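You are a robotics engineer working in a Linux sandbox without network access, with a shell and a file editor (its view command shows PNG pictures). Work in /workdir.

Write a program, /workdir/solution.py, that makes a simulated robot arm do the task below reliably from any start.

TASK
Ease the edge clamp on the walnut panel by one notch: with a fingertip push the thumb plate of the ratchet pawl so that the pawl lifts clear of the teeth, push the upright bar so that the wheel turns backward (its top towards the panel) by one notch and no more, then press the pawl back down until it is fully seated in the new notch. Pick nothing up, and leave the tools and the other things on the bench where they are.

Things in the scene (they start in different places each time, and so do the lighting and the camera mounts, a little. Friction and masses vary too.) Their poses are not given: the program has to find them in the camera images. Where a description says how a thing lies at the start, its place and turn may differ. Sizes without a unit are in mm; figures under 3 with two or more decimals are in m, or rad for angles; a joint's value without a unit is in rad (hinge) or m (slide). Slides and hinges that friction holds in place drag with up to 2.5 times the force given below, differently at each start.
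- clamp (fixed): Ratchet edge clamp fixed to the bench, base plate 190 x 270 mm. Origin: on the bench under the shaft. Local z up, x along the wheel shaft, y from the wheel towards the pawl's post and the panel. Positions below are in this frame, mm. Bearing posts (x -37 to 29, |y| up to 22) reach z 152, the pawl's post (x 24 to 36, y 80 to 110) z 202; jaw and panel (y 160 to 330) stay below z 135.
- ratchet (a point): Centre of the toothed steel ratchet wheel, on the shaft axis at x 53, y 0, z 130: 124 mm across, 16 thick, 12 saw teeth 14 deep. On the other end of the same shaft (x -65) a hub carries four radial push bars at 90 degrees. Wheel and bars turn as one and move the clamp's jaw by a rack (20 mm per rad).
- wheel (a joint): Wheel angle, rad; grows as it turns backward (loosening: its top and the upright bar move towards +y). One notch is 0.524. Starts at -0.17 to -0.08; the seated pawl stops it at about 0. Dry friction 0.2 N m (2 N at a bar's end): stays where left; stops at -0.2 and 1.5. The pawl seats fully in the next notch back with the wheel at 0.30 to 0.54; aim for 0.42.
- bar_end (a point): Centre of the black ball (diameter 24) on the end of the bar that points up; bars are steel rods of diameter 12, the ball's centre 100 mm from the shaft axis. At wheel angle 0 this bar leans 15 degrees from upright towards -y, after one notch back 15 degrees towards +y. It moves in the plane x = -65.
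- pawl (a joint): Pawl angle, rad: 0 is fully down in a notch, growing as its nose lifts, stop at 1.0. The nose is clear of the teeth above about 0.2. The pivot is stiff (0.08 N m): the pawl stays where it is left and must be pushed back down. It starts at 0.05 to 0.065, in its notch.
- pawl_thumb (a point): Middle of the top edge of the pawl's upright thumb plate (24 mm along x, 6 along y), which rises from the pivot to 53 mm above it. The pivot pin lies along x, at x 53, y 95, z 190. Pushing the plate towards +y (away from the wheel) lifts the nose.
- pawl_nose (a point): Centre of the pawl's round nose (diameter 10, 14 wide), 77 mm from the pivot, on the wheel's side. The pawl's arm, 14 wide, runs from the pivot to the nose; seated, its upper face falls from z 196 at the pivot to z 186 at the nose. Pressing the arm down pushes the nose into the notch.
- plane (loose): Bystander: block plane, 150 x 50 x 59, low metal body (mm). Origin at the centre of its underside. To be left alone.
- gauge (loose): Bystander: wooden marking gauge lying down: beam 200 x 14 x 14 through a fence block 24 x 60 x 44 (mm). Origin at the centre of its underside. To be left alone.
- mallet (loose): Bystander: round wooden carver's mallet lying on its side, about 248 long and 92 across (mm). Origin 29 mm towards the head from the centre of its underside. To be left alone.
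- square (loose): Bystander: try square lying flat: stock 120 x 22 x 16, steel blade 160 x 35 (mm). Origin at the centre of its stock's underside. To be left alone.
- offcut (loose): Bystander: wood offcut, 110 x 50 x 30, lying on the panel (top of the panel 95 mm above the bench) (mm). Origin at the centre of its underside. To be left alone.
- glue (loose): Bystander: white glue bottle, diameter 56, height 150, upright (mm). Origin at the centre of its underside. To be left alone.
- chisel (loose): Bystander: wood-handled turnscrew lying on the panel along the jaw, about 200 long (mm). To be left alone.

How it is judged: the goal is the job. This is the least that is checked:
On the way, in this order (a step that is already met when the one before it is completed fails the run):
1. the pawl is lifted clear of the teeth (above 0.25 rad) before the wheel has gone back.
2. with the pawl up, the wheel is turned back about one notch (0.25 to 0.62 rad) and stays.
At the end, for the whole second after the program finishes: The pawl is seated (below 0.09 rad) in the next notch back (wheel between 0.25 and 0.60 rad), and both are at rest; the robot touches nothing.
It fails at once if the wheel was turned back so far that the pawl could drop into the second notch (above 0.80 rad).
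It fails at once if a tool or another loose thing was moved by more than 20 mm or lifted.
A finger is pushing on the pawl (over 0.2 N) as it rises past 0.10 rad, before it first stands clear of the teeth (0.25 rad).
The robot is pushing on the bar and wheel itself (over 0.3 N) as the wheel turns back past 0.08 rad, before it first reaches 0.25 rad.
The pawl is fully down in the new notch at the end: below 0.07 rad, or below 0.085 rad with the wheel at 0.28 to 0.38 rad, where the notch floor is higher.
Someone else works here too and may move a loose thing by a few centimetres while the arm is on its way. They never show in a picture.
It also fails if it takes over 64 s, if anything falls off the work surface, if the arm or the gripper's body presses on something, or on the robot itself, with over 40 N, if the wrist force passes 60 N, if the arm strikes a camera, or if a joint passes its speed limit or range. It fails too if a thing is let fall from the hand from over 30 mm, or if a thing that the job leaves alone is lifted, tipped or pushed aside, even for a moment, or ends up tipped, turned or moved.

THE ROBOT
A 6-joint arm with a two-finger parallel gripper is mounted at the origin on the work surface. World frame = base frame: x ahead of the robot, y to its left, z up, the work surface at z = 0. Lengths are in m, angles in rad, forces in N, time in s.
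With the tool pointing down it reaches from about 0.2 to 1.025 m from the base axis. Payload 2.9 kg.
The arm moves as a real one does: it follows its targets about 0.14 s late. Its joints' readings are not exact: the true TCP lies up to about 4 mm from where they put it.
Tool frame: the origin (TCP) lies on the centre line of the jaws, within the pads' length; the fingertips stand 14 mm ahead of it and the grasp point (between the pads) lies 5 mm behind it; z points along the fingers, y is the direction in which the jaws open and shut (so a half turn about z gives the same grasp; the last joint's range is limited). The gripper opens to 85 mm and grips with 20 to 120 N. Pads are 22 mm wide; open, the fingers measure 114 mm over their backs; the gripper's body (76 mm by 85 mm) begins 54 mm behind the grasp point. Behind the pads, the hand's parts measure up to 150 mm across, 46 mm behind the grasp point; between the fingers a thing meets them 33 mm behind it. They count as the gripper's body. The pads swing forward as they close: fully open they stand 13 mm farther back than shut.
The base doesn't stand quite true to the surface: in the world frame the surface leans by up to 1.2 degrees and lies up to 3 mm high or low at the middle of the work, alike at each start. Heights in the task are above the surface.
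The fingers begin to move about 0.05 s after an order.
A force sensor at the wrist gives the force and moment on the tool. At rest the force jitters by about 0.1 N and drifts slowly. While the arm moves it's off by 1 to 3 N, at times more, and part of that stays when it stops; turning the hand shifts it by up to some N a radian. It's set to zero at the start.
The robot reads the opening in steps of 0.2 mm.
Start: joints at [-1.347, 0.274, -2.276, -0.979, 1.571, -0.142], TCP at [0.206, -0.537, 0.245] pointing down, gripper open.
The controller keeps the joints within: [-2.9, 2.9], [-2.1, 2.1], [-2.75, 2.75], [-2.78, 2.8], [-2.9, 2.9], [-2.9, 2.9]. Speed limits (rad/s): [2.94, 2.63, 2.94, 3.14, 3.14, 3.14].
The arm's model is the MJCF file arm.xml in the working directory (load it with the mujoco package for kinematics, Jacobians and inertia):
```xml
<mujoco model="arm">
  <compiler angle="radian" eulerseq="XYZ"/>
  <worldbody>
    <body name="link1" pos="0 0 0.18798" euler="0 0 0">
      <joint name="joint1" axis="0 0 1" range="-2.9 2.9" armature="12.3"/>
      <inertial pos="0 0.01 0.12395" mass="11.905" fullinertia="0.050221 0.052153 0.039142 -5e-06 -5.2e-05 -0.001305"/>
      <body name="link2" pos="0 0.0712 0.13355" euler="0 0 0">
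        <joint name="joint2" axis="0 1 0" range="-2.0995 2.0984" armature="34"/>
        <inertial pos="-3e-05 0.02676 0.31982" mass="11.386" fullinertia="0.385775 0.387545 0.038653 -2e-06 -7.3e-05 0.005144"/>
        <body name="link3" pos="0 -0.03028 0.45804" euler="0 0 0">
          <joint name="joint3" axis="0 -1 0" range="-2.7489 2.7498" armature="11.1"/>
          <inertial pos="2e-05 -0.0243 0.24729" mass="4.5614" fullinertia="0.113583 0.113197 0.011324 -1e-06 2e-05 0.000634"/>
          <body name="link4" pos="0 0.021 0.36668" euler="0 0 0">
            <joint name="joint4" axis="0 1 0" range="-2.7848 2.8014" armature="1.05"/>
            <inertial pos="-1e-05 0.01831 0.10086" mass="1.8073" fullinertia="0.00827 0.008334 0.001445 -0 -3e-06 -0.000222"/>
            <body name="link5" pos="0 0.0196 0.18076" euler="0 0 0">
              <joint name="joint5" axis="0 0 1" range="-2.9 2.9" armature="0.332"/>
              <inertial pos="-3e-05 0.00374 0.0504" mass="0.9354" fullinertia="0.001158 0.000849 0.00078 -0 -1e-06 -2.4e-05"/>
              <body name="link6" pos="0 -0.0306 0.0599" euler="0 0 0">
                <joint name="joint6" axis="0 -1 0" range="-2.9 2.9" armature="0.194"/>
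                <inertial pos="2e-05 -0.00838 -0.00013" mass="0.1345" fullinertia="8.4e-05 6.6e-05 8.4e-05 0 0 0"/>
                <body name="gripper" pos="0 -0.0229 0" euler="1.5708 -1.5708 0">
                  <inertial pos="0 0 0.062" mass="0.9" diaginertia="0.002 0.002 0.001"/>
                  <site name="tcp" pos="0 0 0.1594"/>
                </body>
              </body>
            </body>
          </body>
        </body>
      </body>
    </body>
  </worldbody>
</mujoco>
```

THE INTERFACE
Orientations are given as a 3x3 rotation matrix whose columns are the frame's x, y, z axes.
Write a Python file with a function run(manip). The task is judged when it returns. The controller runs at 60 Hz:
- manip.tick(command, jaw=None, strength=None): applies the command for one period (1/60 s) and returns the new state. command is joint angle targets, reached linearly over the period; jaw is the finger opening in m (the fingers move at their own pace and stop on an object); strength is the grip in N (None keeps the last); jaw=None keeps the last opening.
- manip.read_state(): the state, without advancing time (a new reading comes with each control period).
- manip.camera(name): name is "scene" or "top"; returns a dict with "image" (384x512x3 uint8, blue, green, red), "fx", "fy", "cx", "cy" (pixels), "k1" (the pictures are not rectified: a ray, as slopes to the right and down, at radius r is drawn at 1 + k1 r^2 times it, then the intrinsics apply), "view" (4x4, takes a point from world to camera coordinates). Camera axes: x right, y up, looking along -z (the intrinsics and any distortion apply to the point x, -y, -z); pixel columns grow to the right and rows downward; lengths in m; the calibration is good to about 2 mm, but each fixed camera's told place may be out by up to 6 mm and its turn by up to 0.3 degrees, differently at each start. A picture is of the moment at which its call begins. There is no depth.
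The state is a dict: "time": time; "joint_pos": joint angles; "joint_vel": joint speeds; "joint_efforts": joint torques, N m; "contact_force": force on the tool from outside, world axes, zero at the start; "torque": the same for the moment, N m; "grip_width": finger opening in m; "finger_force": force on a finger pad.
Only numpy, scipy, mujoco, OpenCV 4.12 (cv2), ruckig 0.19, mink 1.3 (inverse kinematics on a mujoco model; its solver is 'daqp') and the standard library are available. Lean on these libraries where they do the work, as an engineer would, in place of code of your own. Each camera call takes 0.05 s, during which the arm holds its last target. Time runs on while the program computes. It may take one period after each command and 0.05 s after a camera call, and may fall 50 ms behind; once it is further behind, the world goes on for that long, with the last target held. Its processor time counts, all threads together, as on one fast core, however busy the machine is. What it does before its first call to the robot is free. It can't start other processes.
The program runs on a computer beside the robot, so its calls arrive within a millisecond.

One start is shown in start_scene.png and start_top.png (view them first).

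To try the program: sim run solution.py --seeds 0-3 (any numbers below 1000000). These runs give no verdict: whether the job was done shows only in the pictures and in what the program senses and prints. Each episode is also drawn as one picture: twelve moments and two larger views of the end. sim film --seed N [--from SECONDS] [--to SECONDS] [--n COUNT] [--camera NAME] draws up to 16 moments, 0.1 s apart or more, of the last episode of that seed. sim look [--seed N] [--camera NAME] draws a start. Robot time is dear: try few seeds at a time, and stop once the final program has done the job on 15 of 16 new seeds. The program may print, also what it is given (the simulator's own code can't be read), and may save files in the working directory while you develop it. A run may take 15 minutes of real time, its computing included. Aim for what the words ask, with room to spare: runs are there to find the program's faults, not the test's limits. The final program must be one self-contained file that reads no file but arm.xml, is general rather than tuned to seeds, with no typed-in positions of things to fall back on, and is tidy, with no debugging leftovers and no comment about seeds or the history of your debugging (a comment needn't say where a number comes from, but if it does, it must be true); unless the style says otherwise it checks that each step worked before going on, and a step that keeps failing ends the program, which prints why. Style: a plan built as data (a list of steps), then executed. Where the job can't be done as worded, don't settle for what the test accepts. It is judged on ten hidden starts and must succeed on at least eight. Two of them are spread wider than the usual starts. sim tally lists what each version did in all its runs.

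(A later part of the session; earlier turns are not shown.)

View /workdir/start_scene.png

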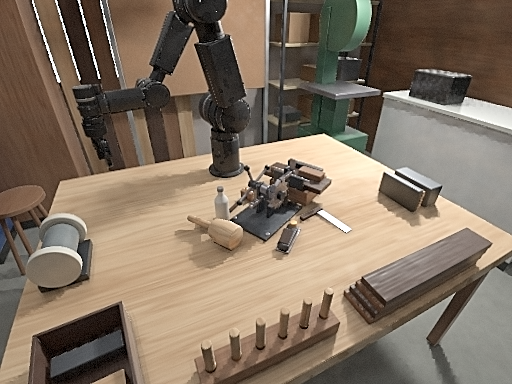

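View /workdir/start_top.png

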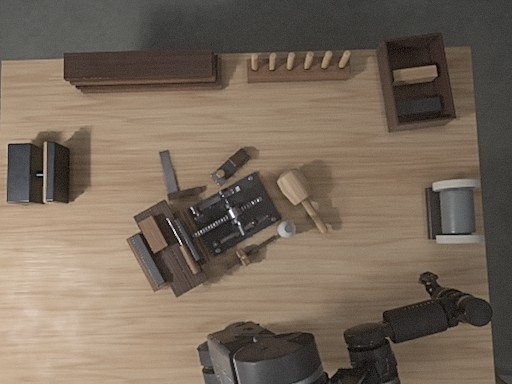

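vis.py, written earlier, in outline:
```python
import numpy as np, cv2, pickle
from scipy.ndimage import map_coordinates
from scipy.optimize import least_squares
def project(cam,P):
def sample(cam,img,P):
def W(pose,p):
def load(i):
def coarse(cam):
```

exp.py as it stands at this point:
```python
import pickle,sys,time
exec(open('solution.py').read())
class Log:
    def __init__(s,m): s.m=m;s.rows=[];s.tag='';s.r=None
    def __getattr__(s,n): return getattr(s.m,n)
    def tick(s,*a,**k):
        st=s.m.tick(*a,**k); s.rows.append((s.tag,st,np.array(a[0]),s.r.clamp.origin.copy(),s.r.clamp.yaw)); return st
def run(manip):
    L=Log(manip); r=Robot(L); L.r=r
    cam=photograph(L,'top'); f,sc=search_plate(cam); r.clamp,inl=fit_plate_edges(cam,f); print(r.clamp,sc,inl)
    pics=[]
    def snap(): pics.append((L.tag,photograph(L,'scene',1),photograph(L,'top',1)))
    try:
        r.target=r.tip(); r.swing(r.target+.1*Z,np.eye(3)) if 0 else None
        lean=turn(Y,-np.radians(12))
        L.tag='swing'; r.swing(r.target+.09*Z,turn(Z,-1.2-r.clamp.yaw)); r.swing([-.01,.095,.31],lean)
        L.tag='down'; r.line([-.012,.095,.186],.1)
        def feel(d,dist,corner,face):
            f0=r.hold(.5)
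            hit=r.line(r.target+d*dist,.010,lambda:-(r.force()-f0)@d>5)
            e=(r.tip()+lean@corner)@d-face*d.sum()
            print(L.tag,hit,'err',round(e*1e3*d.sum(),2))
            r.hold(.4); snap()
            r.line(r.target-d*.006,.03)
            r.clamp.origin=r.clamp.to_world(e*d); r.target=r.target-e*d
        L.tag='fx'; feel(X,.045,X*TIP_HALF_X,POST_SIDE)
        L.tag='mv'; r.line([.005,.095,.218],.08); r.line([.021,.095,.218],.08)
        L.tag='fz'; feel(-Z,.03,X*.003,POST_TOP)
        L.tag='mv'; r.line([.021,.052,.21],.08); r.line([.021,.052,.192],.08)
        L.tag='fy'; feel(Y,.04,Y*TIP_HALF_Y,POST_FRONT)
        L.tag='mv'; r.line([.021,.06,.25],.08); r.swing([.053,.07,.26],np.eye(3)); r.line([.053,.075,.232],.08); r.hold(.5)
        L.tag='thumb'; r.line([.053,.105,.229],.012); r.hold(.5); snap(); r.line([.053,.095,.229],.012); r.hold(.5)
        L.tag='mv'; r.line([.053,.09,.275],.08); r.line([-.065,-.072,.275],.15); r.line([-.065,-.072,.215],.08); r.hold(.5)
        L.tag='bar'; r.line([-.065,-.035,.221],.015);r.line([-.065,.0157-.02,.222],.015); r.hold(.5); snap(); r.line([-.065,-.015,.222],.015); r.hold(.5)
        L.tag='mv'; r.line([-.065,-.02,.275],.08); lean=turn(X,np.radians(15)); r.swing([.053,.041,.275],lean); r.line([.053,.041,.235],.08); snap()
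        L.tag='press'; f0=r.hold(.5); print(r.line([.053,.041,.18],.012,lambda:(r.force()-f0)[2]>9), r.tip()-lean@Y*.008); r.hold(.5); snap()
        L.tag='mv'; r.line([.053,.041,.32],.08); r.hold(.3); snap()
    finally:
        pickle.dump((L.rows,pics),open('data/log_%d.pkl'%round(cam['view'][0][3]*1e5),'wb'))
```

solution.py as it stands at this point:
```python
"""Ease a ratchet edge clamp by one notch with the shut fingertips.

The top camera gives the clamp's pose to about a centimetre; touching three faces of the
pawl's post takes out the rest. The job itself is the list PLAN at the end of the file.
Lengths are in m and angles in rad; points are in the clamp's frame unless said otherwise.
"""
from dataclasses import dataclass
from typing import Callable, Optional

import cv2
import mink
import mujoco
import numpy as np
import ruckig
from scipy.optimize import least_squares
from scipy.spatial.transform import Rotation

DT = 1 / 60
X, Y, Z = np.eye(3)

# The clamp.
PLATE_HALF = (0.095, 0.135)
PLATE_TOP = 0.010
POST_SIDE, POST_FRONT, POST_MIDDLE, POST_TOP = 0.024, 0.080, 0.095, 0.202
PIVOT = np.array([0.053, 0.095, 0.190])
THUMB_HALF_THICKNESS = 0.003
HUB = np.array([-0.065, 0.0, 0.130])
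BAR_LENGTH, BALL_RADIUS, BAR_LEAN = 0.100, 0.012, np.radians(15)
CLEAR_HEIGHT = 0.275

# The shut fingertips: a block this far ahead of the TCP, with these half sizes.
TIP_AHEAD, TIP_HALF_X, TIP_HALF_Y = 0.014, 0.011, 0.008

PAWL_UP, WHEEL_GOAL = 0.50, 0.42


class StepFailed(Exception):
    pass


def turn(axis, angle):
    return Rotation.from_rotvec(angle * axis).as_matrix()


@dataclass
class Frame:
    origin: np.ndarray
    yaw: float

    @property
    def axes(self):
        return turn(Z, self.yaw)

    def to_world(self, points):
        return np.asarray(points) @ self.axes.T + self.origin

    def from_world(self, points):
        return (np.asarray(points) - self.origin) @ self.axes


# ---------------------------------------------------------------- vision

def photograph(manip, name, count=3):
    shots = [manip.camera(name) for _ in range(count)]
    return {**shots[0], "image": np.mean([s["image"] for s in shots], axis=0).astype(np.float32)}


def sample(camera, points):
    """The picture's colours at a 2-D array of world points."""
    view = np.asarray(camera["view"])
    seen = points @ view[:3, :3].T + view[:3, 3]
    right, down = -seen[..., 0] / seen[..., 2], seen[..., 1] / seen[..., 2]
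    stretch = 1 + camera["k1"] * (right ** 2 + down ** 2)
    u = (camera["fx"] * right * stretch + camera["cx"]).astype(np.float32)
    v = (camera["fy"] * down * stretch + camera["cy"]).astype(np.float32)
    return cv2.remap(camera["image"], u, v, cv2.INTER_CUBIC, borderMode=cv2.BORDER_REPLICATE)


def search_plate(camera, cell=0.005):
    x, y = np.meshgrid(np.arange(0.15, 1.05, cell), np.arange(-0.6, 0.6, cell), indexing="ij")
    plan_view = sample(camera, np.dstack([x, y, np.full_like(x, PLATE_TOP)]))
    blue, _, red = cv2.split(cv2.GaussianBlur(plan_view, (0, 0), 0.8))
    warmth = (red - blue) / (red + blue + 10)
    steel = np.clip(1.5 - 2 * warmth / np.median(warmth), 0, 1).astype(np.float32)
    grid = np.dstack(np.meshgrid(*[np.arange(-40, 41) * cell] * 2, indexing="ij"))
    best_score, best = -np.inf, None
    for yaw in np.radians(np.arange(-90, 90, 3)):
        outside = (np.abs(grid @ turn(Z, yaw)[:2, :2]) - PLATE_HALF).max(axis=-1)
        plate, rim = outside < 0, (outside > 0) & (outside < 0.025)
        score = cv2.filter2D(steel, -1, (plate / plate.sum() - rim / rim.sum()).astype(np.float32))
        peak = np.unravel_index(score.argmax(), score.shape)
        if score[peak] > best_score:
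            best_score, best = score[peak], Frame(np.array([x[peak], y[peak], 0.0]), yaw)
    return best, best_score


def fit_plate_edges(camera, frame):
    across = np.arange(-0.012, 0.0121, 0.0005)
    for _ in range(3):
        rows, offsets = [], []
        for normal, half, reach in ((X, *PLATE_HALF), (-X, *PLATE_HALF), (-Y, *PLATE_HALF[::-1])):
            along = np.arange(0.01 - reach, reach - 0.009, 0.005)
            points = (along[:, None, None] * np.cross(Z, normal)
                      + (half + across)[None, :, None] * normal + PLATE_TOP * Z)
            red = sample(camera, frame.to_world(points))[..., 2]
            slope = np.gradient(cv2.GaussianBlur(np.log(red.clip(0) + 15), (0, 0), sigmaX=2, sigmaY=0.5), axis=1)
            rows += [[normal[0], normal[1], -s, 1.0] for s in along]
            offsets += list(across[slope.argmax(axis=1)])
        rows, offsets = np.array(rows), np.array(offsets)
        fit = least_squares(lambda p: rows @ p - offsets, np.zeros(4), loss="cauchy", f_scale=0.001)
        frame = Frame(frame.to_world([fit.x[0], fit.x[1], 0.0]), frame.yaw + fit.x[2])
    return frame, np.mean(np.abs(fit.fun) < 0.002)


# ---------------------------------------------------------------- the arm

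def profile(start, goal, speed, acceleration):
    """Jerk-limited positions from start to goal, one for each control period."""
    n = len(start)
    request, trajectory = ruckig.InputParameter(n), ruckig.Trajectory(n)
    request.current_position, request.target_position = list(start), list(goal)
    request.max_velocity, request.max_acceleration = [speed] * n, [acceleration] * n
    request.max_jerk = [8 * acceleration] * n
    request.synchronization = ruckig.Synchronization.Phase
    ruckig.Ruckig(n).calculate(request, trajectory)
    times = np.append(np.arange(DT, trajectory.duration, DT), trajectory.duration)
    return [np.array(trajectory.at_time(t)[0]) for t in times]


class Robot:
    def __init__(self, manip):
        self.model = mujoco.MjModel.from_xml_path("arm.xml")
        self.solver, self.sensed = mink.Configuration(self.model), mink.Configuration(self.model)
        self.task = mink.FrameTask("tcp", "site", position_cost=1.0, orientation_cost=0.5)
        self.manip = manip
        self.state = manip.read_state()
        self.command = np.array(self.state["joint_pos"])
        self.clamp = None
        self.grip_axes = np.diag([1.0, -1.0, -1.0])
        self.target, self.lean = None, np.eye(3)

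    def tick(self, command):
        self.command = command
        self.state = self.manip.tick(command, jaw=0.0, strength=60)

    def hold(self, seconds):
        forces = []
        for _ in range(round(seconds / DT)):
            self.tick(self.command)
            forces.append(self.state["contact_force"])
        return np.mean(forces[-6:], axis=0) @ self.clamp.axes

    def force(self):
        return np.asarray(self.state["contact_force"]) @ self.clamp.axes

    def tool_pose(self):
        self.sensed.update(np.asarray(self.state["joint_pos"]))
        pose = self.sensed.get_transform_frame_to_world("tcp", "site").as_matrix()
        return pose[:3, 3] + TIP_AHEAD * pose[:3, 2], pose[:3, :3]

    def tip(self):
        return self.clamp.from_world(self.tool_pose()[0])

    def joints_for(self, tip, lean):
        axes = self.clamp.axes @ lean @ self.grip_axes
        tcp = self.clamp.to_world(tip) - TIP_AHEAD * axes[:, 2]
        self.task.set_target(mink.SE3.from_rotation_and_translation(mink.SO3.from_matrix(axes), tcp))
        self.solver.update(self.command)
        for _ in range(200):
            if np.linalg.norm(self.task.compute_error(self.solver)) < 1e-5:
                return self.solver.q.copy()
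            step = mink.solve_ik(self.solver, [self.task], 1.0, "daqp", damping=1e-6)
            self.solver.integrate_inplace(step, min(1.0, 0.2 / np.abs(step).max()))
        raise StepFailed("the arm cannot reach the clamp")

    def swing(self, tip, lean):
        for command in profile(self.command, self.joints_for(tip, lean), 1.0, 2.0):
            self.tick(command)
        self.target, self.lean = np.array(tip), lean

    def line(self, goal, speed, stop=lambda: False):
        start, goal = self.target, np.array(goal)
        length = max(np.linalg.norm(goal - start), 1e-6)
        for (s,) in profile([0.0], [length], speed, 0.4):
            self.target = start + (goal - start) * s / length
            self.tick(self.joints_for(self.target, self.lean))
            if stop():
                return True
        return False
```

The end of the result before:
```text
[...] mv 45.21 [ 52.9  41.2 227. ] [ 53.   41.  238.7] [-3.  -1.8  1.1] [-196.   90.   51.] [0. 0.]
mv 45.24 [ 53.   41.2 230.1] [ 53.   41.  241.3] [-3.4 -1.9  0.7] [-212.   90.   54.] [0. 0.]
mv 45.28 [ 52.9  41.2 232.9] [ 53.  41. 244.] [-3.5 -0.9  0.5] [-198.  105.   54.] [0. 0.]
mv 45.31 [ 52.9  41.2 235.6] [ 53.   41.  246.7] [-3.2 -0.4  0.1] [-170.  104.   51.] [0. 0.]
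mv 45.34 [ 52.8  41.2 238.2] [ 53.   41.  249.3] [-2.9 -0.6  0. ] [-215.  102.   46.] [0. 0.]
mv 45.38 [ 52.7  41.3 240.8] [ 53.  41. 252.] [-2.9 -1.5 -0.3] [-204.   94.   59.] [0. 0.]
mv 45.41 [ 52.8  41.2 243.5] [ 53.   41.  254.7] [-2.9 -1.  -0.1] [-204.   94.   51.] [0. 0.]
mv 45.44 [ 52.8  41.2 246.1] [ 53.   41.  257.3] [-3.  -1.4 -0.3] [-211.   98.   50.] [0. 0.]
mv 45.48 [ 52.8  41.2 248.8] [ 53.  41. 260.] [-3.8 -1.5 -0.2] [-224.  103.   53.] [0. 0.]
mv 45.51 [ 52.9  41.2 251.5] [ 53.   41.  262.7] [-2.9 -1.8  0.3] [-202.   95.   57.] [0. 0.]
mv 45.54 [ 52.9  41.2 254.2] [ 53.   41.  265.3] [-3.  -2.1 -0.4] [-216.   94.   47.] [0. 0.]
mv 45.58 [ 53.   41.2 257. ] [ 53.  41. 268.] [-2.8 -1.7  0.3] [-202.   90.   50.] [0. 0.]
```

```bash
cd /workdir; cat > pj.py <<'E'
import pickle,sys,numpy as np,cv2
rows,_=pickle.load(open(sys.argv[1],'rb'))
T=np.array([r[1]['time'] for r in rows]);q=np.array([r[1]['joint_pos'] for r in rows]);c=np.array([r[2] for r in rows]);tau=np.array([r[1]['joint_efforts'] for r in rows])
im=np.full((1200,1900,3),255,np.uint8);a,b=float(sys.argv[2]),float(sys.argv[3]);x=(T-a)/(b-a)*1900
for j in range(6):
    cd=np.interp(T-.13,T,c[:,j]);y0=100+200*j
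    cv2.line(im,(0,y0),(1900,y0),(200,)*3)
    k=(T>a)&(T<b)
    for v,col in(((cd-q[:,j])*1e4,(0,0,255)),(np.gradient(cd,T)*1000,(255,0,0)),((tau[:,j]-np.median(tau[k,j]))*(2 if j<3 else 8),(0,160,0))):
        cv2.polylines(im,[np.c_[x,y0-v.clip(-98,98)].astype(np.int32)],False,col)
for t in range(int(a),int(b)):cv2.putText(im,str(t),(int((t-a)/(b-a)*1900),12),0,.4,(0,0,0))
cv2.imwrite('a.png',im)
E
python pj.py data/log_-5715.pkl 4 36
```

View /workdir/a.png

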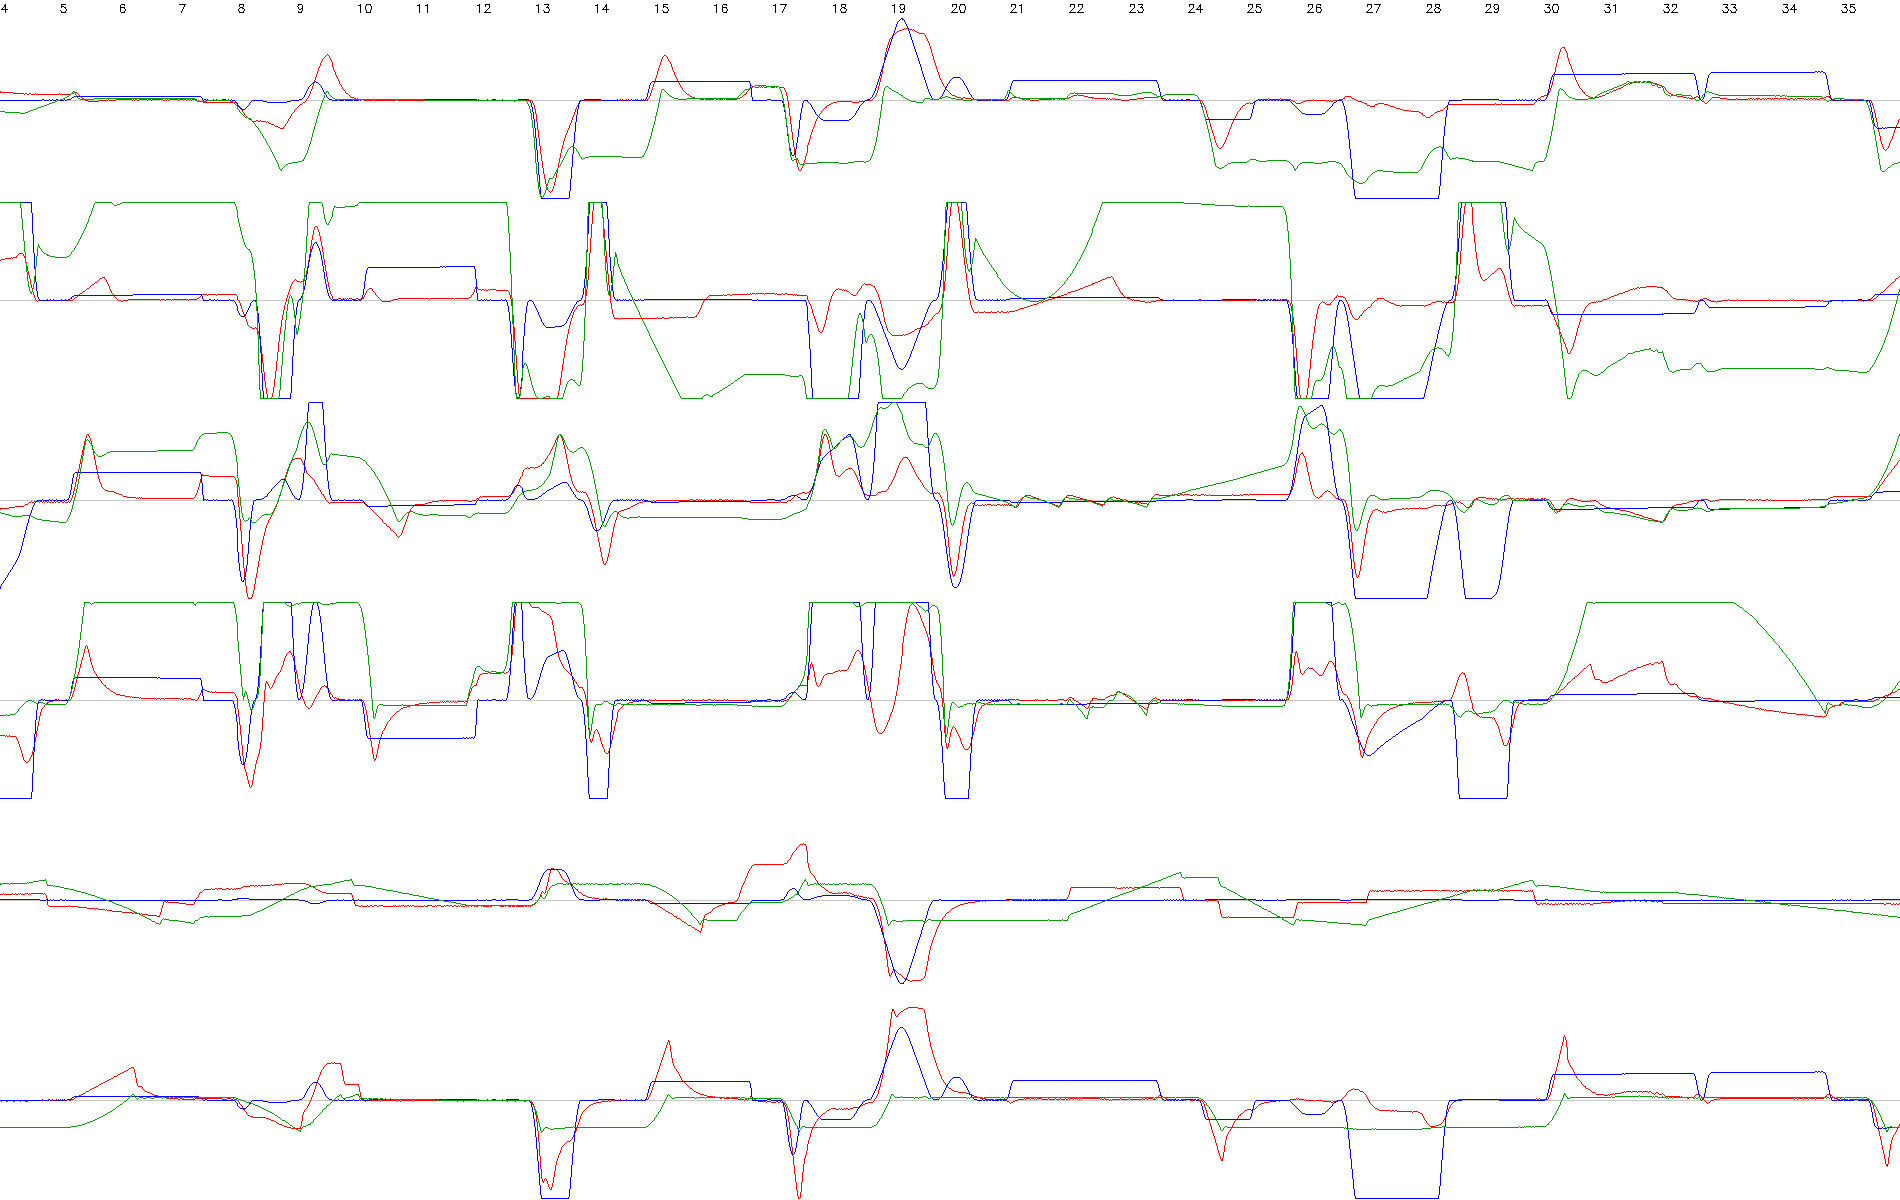

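```bash
cd /workdir; cat > solution.py <<'E'
"""Ease a ratchet edge clamp by one notch with the shut fingertips.

The top camera gives the clamp's pose to about a centimetre; touching three faces of the
pawl's post takes out the rest. The job itself is the list PLAN at the end of the file.
Lengths are in m and angles in rad; points are in the clamp's frame unless said otherwise.
"""
from dataclasses import dataclass

import cv2
import mink
import mujoco
import numpy as np
import ruckig
from scipy.optimize import least_squares
from scipy.spatial.transform import Rotation

DT = 1 / 60
X, Y, Z = np.eye(3)

# The clamp.
PLATE_HALF, PLATE_TOP = (0.095, 0.135), 0.010
PANEL_TOP = 0.095
POST_SIDE, POST_FRONT, POST_MIDDLE, POST_TOP = 0.024, 0.080, 0.095, 0.202
PAWL_PIVOT = np.array([0.053, 0.095, 0.190])
BAR_HUB = np.array([-0.065, 0.0, 0.130])
BAR_LENGTH, BALL_RADIUS, BAR_LEAN = 0.100, 0.012, np.radians(15)
CLEAR_HEIGHT = 0.275

# The shut fingertips: a block that ends this far ahead of the TCP, with these half sizes.
TIP_AHEAD, TIP_HALF_X, TIP_HALF_Y = 0.014, 0.011, 0.008

# Forces, N: on a pad for a touch; at the wrist for a seated pawl and for a blocked move.
TOUCH_FORCE, SEAT_FORCE, BLOCKED_FORCE = 0.4, 8.0, 15.0
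TRIES = 3


class StepFailed(Exception):
    pass


def turn(axis, angle):
    return Rotation.from_rotvec(angle * axis).as_matrix()


@dataclass
class Frame:
    """An upright frame in the world."""
    origin: np.ndarray
    yaw: float

    @property
    def axes(self):
        return turn(Z, self.yaw)

    def to_world(self, points):
        return np.asarray(points) @ self.axes.T + self.origin

    def from_world(self, points):
        return (np.asarray(points) - self.origin) @ self.axes


# ---------------------------------------------------------------- vision

def photograph(manip, name, count=3):
    """A camera's calibration, with the mean of a few pictures."""
    shots = [manip.camera(name) for _ in range(count)]
    return {**shots[0], "image": np.mean([s["image"] for s in shots], axis=0).astype(np.float32)}


def sample(camera, points):
    """The picture's colours at a 2-D array of world points."""
    view = np.asarray(camera["view"])
    seen = points @ view[:3, :3].T + view[:3, 3]
    right, down = -seen[..., 0] / seen[..., 2], seen[..., 1] / seen[..., 2]
    stretch = 1 + camera["k1"] * (right ** 2 + down ** 2)
    u = (camera["fx"] * right * stretch + camera["cx"]).astype(np.float32)
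    v = (camera["fy"] * down * stretch + camera["cy"]).astype(np.float32)
    return cv2.remap(camera["image"], u, v, cv2.INTER_CUBIC, borderMode=cv2.BORDER_REPLICATE)


def search_plate(camera, cell=0.005):
    """The best plate-sized grey rectangle amid wood within the arm's reach, and its score (0 to 1)."""
    x, y = np.meshgrid(np.arange(0.15, 1.05, cell), np.arange(-0.6, 0.6, cell), indexing="ij")
    plan_view = sample(camera, np.dstack([x, y, np.full_like(x, PLATE_TOP)]))
    blue, _, red = cv2.split(cv2.GaussianBlur(plan_view, (0, 0), 0.8))
    warmth = (red - blue) / (red + blue + 10)
    grey = np.clip(1.5 - 2 * warmth / np.median(warmth), 0, 1).astype(np.float32)
    grid = np.dstack(np.meshgrid(*[np.arange(-40, 41) * cell] * 2, indexing="ij"))
    best, best_score = None, -np.inf
    for yaw in np.radians(np.arange(-90, 90, 3)):
        outside = (np.abs(grid @ turn(Z, yaw)[:2, :2]) - PLATE_HALF).max(axis=-1)
        plate, rim = outside < 0, (outside > 0) & (outside < 0.025)
        score = cv2.filter2D(grey, -1, (plate / plate.sum() - rim / rim.sum()).astype(np.float32))
        peak = np.unravel_index(score.argmax(), score.shape)
        if score[peak] > best_score:
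            best, best_score = Frame(np.array([x[peak], y[peak], 0.0]), yaw), score[peak]
    return best, best_score


def panel_brightness(camera, frame):
    """The brightness of the place where this frame puts the dark walnut panel."""
    x, y = np.meshgrid(np.linspace(-0.11, 0.11, 23), np.linspace(0.18, 0.30, 13))
    return np.median(sample(camera, frame.to_world(np.dstack([x, y, np.full_like(x, PANEL_TOP)])))[..., 1])


def fit_plate_edges(camera, frame):
    """The frame fitted to the plate's three open edges, and the share of edge points that agree."""
    across = np.arange(-0.012, 0.0121, 0.0005)
    for _ in range(3):
        rows, offsets = [], []
        for normal, half, reach in ((X, *PLATE_HALF), (-X, *PLATE_HALF), (-Y, *PLATE_HALF[::-1])):
            along = np.arange(0.01 - reach, reach - 0.009, 0.005)
            points = (along[:, None, None] * np.cross(Z, normal)
                      + (half + across)[None, :, None] * normal + PLATE_TOP * Z)
            light = np.log(sample(camera, frame.to_world(points))[..., 2].clip(0) + 15)
            slope = np.gradient(cv2.GaussianBlur(light, (0, 0), sigmaX=2, sigmaY=0.5), axis=1)
            rows += [[normal[0], normal[1], -s, 1.0] for s in along]  # shift x, shift y, turn, growth
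            offsets += list(across[slope.argmax(axis=1)])
        rows, offsets = np.array(rows), np.array(offsets)
        fit = least_squares(lambda p: rows @ p - offsets, np.zeros(4), loss="cauchy", f_scale=0.001)
        frame = Frame(frame.to_world([fit.x[0], fit.x[1], 0.0]), frame.yaw + fit.x[2])
    return frame, np.mean(np.abs(fit.fun) < 0.002)


def find_clamp(camera):
    frame, score = search_plate(camera)
    if score < 0.5:
        raise StepFailed("no base plate is to be seen")
    frame = min(frame, Frame(frame.origin, frame.yaw + np.pi), key=lambda f: panel_brightness(camera, f))
    frame, agreement = fit_plate_edges(camera, frame)
    if agreement < 0.35:
        raise StepFailed("the base plate's edges are unclear")
    return frame


# ---------------------------------------------------------------- the arm

def profile(start, goal, speed, acceleration):
    """Jerk-limited positions from start to goal, one for each control period."""
    n = len(start)
    request, trajectory = ruckig.InputParameter(n), ruckig.Trajectory(n)
    request.current_position, request.target_position = list(start), list(goal)
    request.max_velocity, request.max_acceleration = [speed] * n, [acceleration] * n
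    request.max_jerk = [8 * acceleration] * n
    request.synchronization = ruckig.Synchronization.Phase
    ruckig.Ruckig(n).calculate(request, trajectory)
    times = np.append(np.arange(DT, trajectory.duration, DT), trajectory.duration)
    return [np.array(trajectory.at_time(t)[0]) for t in times]


class Robot:
    """Moves the middle of the fingertips' end face ("tip") about in the clamp's frame.

    The hand's turn is given as a rotation ("lean") from pointing down with the jaws along y.
    """

    def __init__(self, manip):
        model = mujoco.MjModel.from_xml_path("arm.xml")
        self.kinematics = mink.Configuration(model)
        self.task = mink.FrameTask("tcp", "site", position_cost=1.0, orientation_cost=0.5)
        self.manip = manip
        self.state = manip.read_state()
        self.command = np.array(self.state["joint_pos"])
        self.clamp = self.upright = self.target = self.lean = None

    def set_clamp(self, clamp):
        self.clamp = clamp
        side = np.copysign(1.0, np.cos(clamp.yaw))  # the half turn that keeps the last joint mid-range
        self.upright = np.diag([side, -side, -1.0])
        self.target, self.lean = self.pose()

    def shift_clamp(self, shift):
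        self.clamp = Frame(self.clamp.to_world(shift), self.clamp.yaw)
        self.target = self.target - shift

    def pose(self):
        """The measured tip and lean."""
        self.kinematics.update(np.asarray(self.state["joint_pos"]))
        tool = self.kinematics.get_transform_frame_to_world("tcp", "site").as_matrix()
        return (self.clamp.from_world(tool[:3, 3] + TIP_AHEAD * tool[:3, 2]),
                self.clamp.axes.T @ tool[:3, :3] @ self.upright)

    def point(self, spot):
        """Where a spot on the fingertips, given from the tip with the hand upright, is measured to be."""
        tip, lean = self.pose()
        return tip + lean @ spot

    def touching(self):
        return self.state["finger_force"] > TOUCH_FORCE

    def force_gauge(self):
        """A function that gives the size of the wrist force's change from now on."""
        zero = np.array(self.state["contact_force"])
        return lambda: np.linalg.norm(self.state["contact_force"] - zero)

    def joints_for(self, tip, lean):
        axes = self.clamp.axes @ lean @ self.upright
        tcp = self.clamp.to_world(tip) - TIP_AHEAD * axes[:, 2]
        self.task.set_target(mink.SE3.from_rotation_and_translation(mink.SO3.from_matrix(axes), tcp))
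        self.kinematics.update(self.command)
        for _ in range(100):
            if np.linalg.norm(self.task.compute_error(self.kinematics)) < 1e-5:
                return self.kinematics.q.copy()
            step = mink.solve_ik(self.kinematics, [self.task], 1.0, "daqp", damping=1e-6)
            self.kinematics.integrate_inplace(step, 0.2 / max(0.2, np.abs(step).max()))
        raise StepFailed("the place is out of the arm's reach")

    def tick(self, command):
        self.command = command
        self.state = self.manip.tick(command, jaw=0.0, strength=60)

    def hold(self, seconds):
        for _ in range(round(seconds / DT)):
            self.tick(self.command)

    def settle(self, tolerance=0.002, timeout=1.0):
        """Wait for the arm to catch up: a joint that reverses sticks for a moment."""
        for _ in range(round(timeout / DT)):
            if np.linalg.norm(self.pose()[0] - self.target) < tolerance:
                return
            self.tick(self.command)

    def swing(self, tip, lean):
        """Move in joint space."""
        for command in profile(self.command, self.joints_for(tip, lean), 1.0, 2.0):
            self.tick(command)
        self.target, self.lean = np.array(tip), lean

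    def follow(self, path, start, end, speed, acceleration, stop):
        """Follow path(s) -> (tip, lean) from start to end; say whether stop() cut it short."""
        for (s,) in profile([start], [end], speed, acceleration):
            self.target, self.lean = path(s)
            self.tick(self.joints_for(self.target, self.lean))
            if stop():
                return True
        return False

    def line(self, goal, speed, stop=lambda: False, acceleration=0.5):
        start, lean, way = self.target, self.lean, np.asarray(goal) - self.target
        length = max(np.linalg.norm(way), 1e-6)
        return self.follow(lambda s: (start + way * s / length, lean), 0.0, length, speed, acceleration, stop)

    def back_off(self, way):
        """Leave a contact briskly, starting from where the tip is and not from its target."""
        self.target = self.pose()[0]
        self.line(self.target + way, 0.1, acceleration=1.5)
        self.settle()

    def rise(self, height):
        self.line([*self.target[:2], max(height, self.target[2])], 0.15)
        self.settle(0.005)


# ---------------------------------------------------------------- the moves a plan is made of

@dataclass
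class Lever:
    """A part that turns about x, and how the fingertips meet it."""
    pivot: np.ndarray
    contact: np.ndarray  # the place pushed, from the pivot, at angle 0
    spot: np.ndarray  # the spot on the fingertips that pushes
    lean: float  # the hand's lean towards -y at angle 0
    hand_follows: bool = False  # whether the hand turns with the part

    def pose(self, angle):
        lean = turn(X, self.lean - angle * self.hand_follows)
        return self.pivot + turn(X, -angle) @ self.contact - lean @ self.spot, lean

    def tangent(self, angle):
        way = np.cross(turn(X, -angle) @ self.contact, X)
        return way / np.linalg.norm(way)

    def angle(self, robot):
        """The part's angle, if the fingertips are touching it."""
        arm = robot.point(self.spot) - self.pivot
        return np.arctan2(np.cross(arm, self.contact)[0], arm[1:] @ self.contact[1:])


class Look:
    def run(self, robot, attempt):
        robot.set_clamp(find_clamp(photograph(robot.manip, "top")))
        x, y, _ = robot.clamp.origin
        return f"at x {x:.3f}, y {y:.3f}, turned by {robot.clamp.yaw:.2f}"


@dataclass
class Rise:
    height: float = CLEAR_HEIGHT

    def run(self, robot, attempt):
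        robot.rise(self.height)


@dataclass
class Swing:
    """A move through the free space above the clamp."""
    tip: tuple
    lean: np.ndarray

    def run(self, robot, attempt):
        robot.swing(self.tip, self.lean)
        robot.settle(0.004)


@dataclass
class Go:
    """A straight move that must touch nothing."""
    tip: tuple
    speed: float = 0.1

    def run(self, robot, attempt):
        force = robot.force_gauge()
        if robot.line(self.tip, self.speed, lambda: robot.touching() or force() > BLOCKED_FORCE):
            raise StepFailed("the hand met something on its way")
        robot.settle()


@dataclass
class Feel:
    """Creep up to a fixed face, then shift the clamp's frame along that axis to match the touch."""
    way: np.ndarray
    face: np.ndarray  # a point of the face
    spot: np.ndarray  # the spot on the fingertips that meets it
    doubt: float  # how far the face may be from where it is thought to be

    def run(self, robot, attempt):
        def overshoot():
            return (robot.point(self.spot) - self.face) @ self.way

        force = robot.force_gauge()
        robot.line(robot.target + (self.doubt - overshoot()) * self.way, 0.007,
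                   lambda: robot.touching() or force() > SEAT_FORCE)
        touched, error = robot.touching(), overshoot()
        robot.back_off(-0.014 * self.way)
        if not touched or abs(error) > self.doubt:
            raise StepFailed("the fingertips did not meet the post where it should be")
        robot.shift_clamp(error * self.way)
        return f"{1000 * error:+.1f} mm from where it was expected"


@dataclass
class Push:
    """Push a lever along its arc to a goal angle, where it must still bear on the fingertips."""
    lever: Lever
    start: float
    goal: float
    speed: float
    further: float  # added to the goal at each new attempt, so that the lever is met again

    def run(self, robot, attempt):
        goal = self.goal + attempt * self.further
        force, felt = robot.force_gauge(), []

        def blocked():
            if robot.touching():
                felt.append(self.lever.angle(robot))
            return force() > BLOCKED_FORCE

        stuck = robot.follow(self.lever.pose, self.start, goal, self.speed, 2 * self.speed, blocked)
        for _ in range(round(0.4 / DT)):
            stuck = stuck or blocked()
            if not stuck:
                robot.hold(DT)
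        robot.back_off(-0.014 * self.lever.tangent(self.lever.angle(robot)))
        if stuck:
            raise StepFailed("it is blocked")
        if not felt or abs(max(felt) - goal) > 0.05:
            raise StepFailed("it was not felt at the end of the push")
        return f"pushed from {felt[0]:.3f} to {max(felt):.3f} rad"


@dataclass
class Seat:
    """Press a lever down, slowly at the last, until it bottoms out; that must be below an angle."""
    lever: Lever
    start: float
    slow_from: float
    below: float

    def run(self, robot, attempt):
        force = robot.force_gauge()

        def firm():
            return force() > SEAT_FORCE and robot.touching()

        def stop():
            return firm() or force() > BLOCKED_FORCE

        if not robot.follow(self.lever.pose, self.start, self.slow_from, 0.35, 1.5, stop):
            robot.follow(self.lever.pose, self.slow_from, -0.1, 0.07, 1.5, stop)
        bottomed, angle = firm(), self.lever.angle(robot)
        robot.back_off(0.02 * self.lever.tangent(angle))
        if not bottomed:
            raise StepFailed("the pawl was not felt to bottom out")
        if angle > self.below:
            raise StepFailed(f"the pawl stopped at {angle:.2f} rad, above the notch's floor")
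        return f"bottomed out at {angle:.3f} rad"


# ---------------------------------------------------------------- the plan

def approach(lever, angle):
    """The moves that bring the fingertips down onto a lever's arc at an angle."""
    tip, lean = lever.pose(angle)
    return [Swing((*tip[:2], CLEAR_HEIGHT), lean), Go(tip)]


# The fingertips' lower edge pushes the thumb plate's face, 10 mm below its top.
THUMB = Lever(PAWL_PIVOT, np.array([0.0, -0.003, 0.043]), TIP_HALF_Y * Y, 0.0)
# The back of a pad pushes the ball. The hand turns with the bar: a pad that had to slide would jam.
BAR = Lever(BAR_HUB, turn(X, BAR_LEAN) @ [0.0, -BALL_RADIUS, BAR_LENGTH], TIP_HALF_Y * Y + 0.008 * Z,
            BAR_LEAN, hand_follows=True)
# The fingertips' edge presses the pawl's arm near the nose, the hand leaning clear of the thumb plate.
PAWL_ARM = Lever(PAWL_PIVOT, np.array([0.0, -0.062, -0.002]), -TIP_HALF_Y * Y, np.radians(15))

# While it feels the post the hand leans clear of the thumb plate, its tip just short of the post's side.
FEEL_LEAN = turn(Y, np.radians(-12))
FEEL_X = POST_SIDE - 0.003

PLAN = [
    ("find the clamp", [Look()]),
    ("feel the post's side", [
        Rise(0.31),
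        Swing((POST_SIDE - 0.034, POST_MIDDLE, 0.31), FEEL_LEAN),
        Go((POST_SIDE - 0.034, POST_MIDDLE, POST_TOP - 0.017)),
        Feel(X, POST_SIDE * X, TIP_HALF_X * X, doubt=0.022)]),
    ("feel the post's top", [
        Go((POST_SIDE - 0.025, POST_MIDDLE, POST_TOP + 0.016)),
        Go((FEEL_X, POST_MIDDLE, POST_TOP + 0.016)),
        Feel(-Z, POST_TOP * Z, (POST_SIDE - FEEL_X) * X, doubt=0.015)]),
    ("feel the post's front", [
        Go((FEEL_X, POST_FRONT - 0.031, POST_TOP + 0.014)),
        Go((FEEL_X, POST_FRONT - 0.031, POST_TOP - 0.010)),
        Feel(Y, POST_FRONT * Y, TIP_HALF_Y * Y, doubt=0.022)]),
    ("lift the pawl", [
        Rise(), *approach(THUMB, -0.25),
        Push(THUMB, start=-0.25, goal=0.48, speed=0.35, further=0.06)]),
    ("turn the wheel back", [
        Rise(), *approach(BAR, -0.35),
        Push(BAR, start=-0.35, goal=0.42, speed=0.2, further=0.03)]),
    ("seat the pawl", [
        Rise(), *approach(PAWL_ARM, 0.72),
        Seat(PAWL_ARM, start=0.72, slow_from=0.22, below=0.09)]),
    ("withdraw", [Rise(0.33)]),
]


def carry_out(robot, name, moves):
    """Try one step a few times, lifting the hand clear after each failure; say whether it worked."""
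    for attempt in range(TRIES):
        try:
            notes = [move.run(robot, attempt) for move in moves]
        except StepFailed as failure:
            print(f"{name}: attempt {attempt + 1} failed: {failure}")
            if robot.clamp is not None:
                robot.rise(CLEAR_HEIGHT)
        else:
            print(f"{name}: {', '.join(filter(None, notes)) or 'done'}")
            return True
    return False


def run(manip):
    robot = Robot(manip)
    for name, moves in PLAN:
        if not carry_out(robot, name, moves):
            print(f"Stopped: could not {name} in {TRIES} attempts.")
            return
    print("The clamp is eased by one notch.")
E
cat > exp.py <<'E'
import pickle,sys,time
exec(open('solution.py').read())
_run=run; _co=carry_out
class Log:
    def __init__(s,m): s.m=m;s.rows=[];s.tag='';s.r=None;s.pics=[]
    def __getattr__(s,n): return getattr(s.m,n)
    def tick(s,*a,**k):
        st=s.m.tick(*a,**k); s.rows.append((s.tag,st,np.array(a[0]),s.r.clamp.origin.copy(),s.r.clamp.yaw)); return st
def carry_out(robot,name,moves):
    L=robot.manip;L.r=robot;L.tag=name
    ok=_co(robot,name,moves)
    if name in('find the clamp','lift the pawl','turn the wheel back','withdraw'): L.pics.append((name,photograph(L,'scene',2),None))
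    return ok
def run(manip):
    L=Log(manip)
    try: _run(L)
    finally:
        fn='data/log_%d.pkl'%round(L.pics[0][1]['view'][0][3]*1e5);print(fn)
        pickle.dump((L.rows,L.pics),open(fn,'wb'))
E
python -c "
from solution import *
import vis
for i in range(12):
  c=vis.load(i)['top'];f,s=search_plate(c);g,a=fit_plate_edges(c,f)
  y,x=np.meshgrid(np.arange(-.012,.0121,.0005),np.arange(-.012,.0121,.0005));r=[]
  for b in((.082,-.11),(-.082,-.11),(-.082,.11)):
    p=cv2.GaussianBlur(sample(c,g.to_world(np.dstack([x+b[0],y+b[1],0*x+.013])))[...,0],(0,0),6)[12:-12,12:-12];k=np.unravel_index(p.argmax(),p.shape);r.append((np.array(k)-12)/2)
  print(i,round(s,2),round(a,2),round(g.yaw,3),panel_brightness(c,f).round(),panel_brightness(c,Frame(f.origin,f.yaw+np.pi)).round(),r)
"; rm data/log*; sim run exp.py --seeds 0,5
```

```text
0 0.87 0.65 -0.077 75.0 114.0 [array([-1.5,  1.5]), array([-0.5,  0. ]), array([-1. ,  4.5])]
1 0.85 0.66 -0.05 74.0 149.0 [array([ 0.5, -1. ]), array([-0.5, -1. ]), array([ 0.5, -1. ])]
2 0.87 0.77 -0.336 67.0 100.0 [array([-2.5,  0. ]), array([-2.5,  2.5]), array([-1.5, -1. ])]
3 0.8 0.82 0.218 63.0 120.0 [array([-0.5,  4.5]), array([-0.5,  2. ]), array([-0.5,  4.5])]
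4 0.86 0.7 -0.293 78.0 101.0 [array([-0.5,  2. ]), array([-0.5,  5.5]), array([1. , 4.5])]
5 0.84 0.76 0.527 66.0 133.0 [array([4. , 0.5]), array([ 1. , -0.5]), array([ 2. , -0.5])]
6 0.87 0.88 -0.026 78.0 110.0 [array([-1.,  2.]), array([-2.5,  4.5]), array([-2.,  5.])]
7 0.87 0.85 -0.011 88.0 125.0 [array([-2.,  3.]), array([-0.5,  4. ]), array([2.5, 2. ])]
8 0.89 0.91 0.205 69.0 116.0 [array([-0.5,  5. ]), array([0.5, 6. ]), array([0.5, 6. ])]
9 0.81 0.74 0.461 67.0 134.0 [array([1.5, 3.5]), array([0.5, 0. ]), array([0., 0.])]
10 0.84 0.84 -0.189 65.0 97.0 [array([-2.,  3.]), array([-0.5,  3. ]), array([-0.5,  1. ])]
11 0.83 0.88 -0.221 93.0 122.0 [array([0. , 4.5]), array([1., 5.]), array([0.5, 2.5])]
seed 0: ran (43.77 s, 0.15 s of it while the program computed)
  peaks (forces smoothed over 0.04 s; joint_speed as a share of its limit): {'wrist_N': 19.04, 'joint_speed': 0.34}
  printed:
    find the clamp: at x 0.553, y -0.141, turned by -0.08
    feel the post's side: -4.9 mm from where it was expected
    feel the post's top: +0.5 mm from where it was expected
    feel the post's front: -5.1 mm from where it was expected
    lift the pawl: pushed from 0.084 to 0.472 rad
    turn the wheel back: pushed from -0.149 to 0.420 rad
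    seat the pawl: bottomed out at 0.031 rad
    withdraw: done
    The clamp is eased by one notch.
    data/log_-16372.pkl
seed 5: ran (45.4 s, 0.13 s of it while the program computed)
  peaks (forces smoothed over 0.04 s; joint_speed as a share of its limit): {'wrist_N': 19.71, 'joint_speed': 0.34}
  printed:
    find the clamp: at x 0.605, y -0.054, turned by 0.53
    feel the post's side: +3.2 mm from where it was expected
    feel the post's top: +1.9 mm from where it was expected
    feel the post's front: -6.5 mm from where it was expected
    lift the pawl: pushed from 0.073 to 0.476 rad
    turn the wheel back: pushed from -0.146 to 0.417 rad
    seat the pawl: bottomed out at 0.017 rad
    withdraw: done
    The clamp is eased by one notch.
    data/log_-16810.pkl
seed 0 drawn, picture: /workdir/pics/film_15_0.png
seed 5 drawn, picture: /workdir/pics/film_15_5.png
2 run
```

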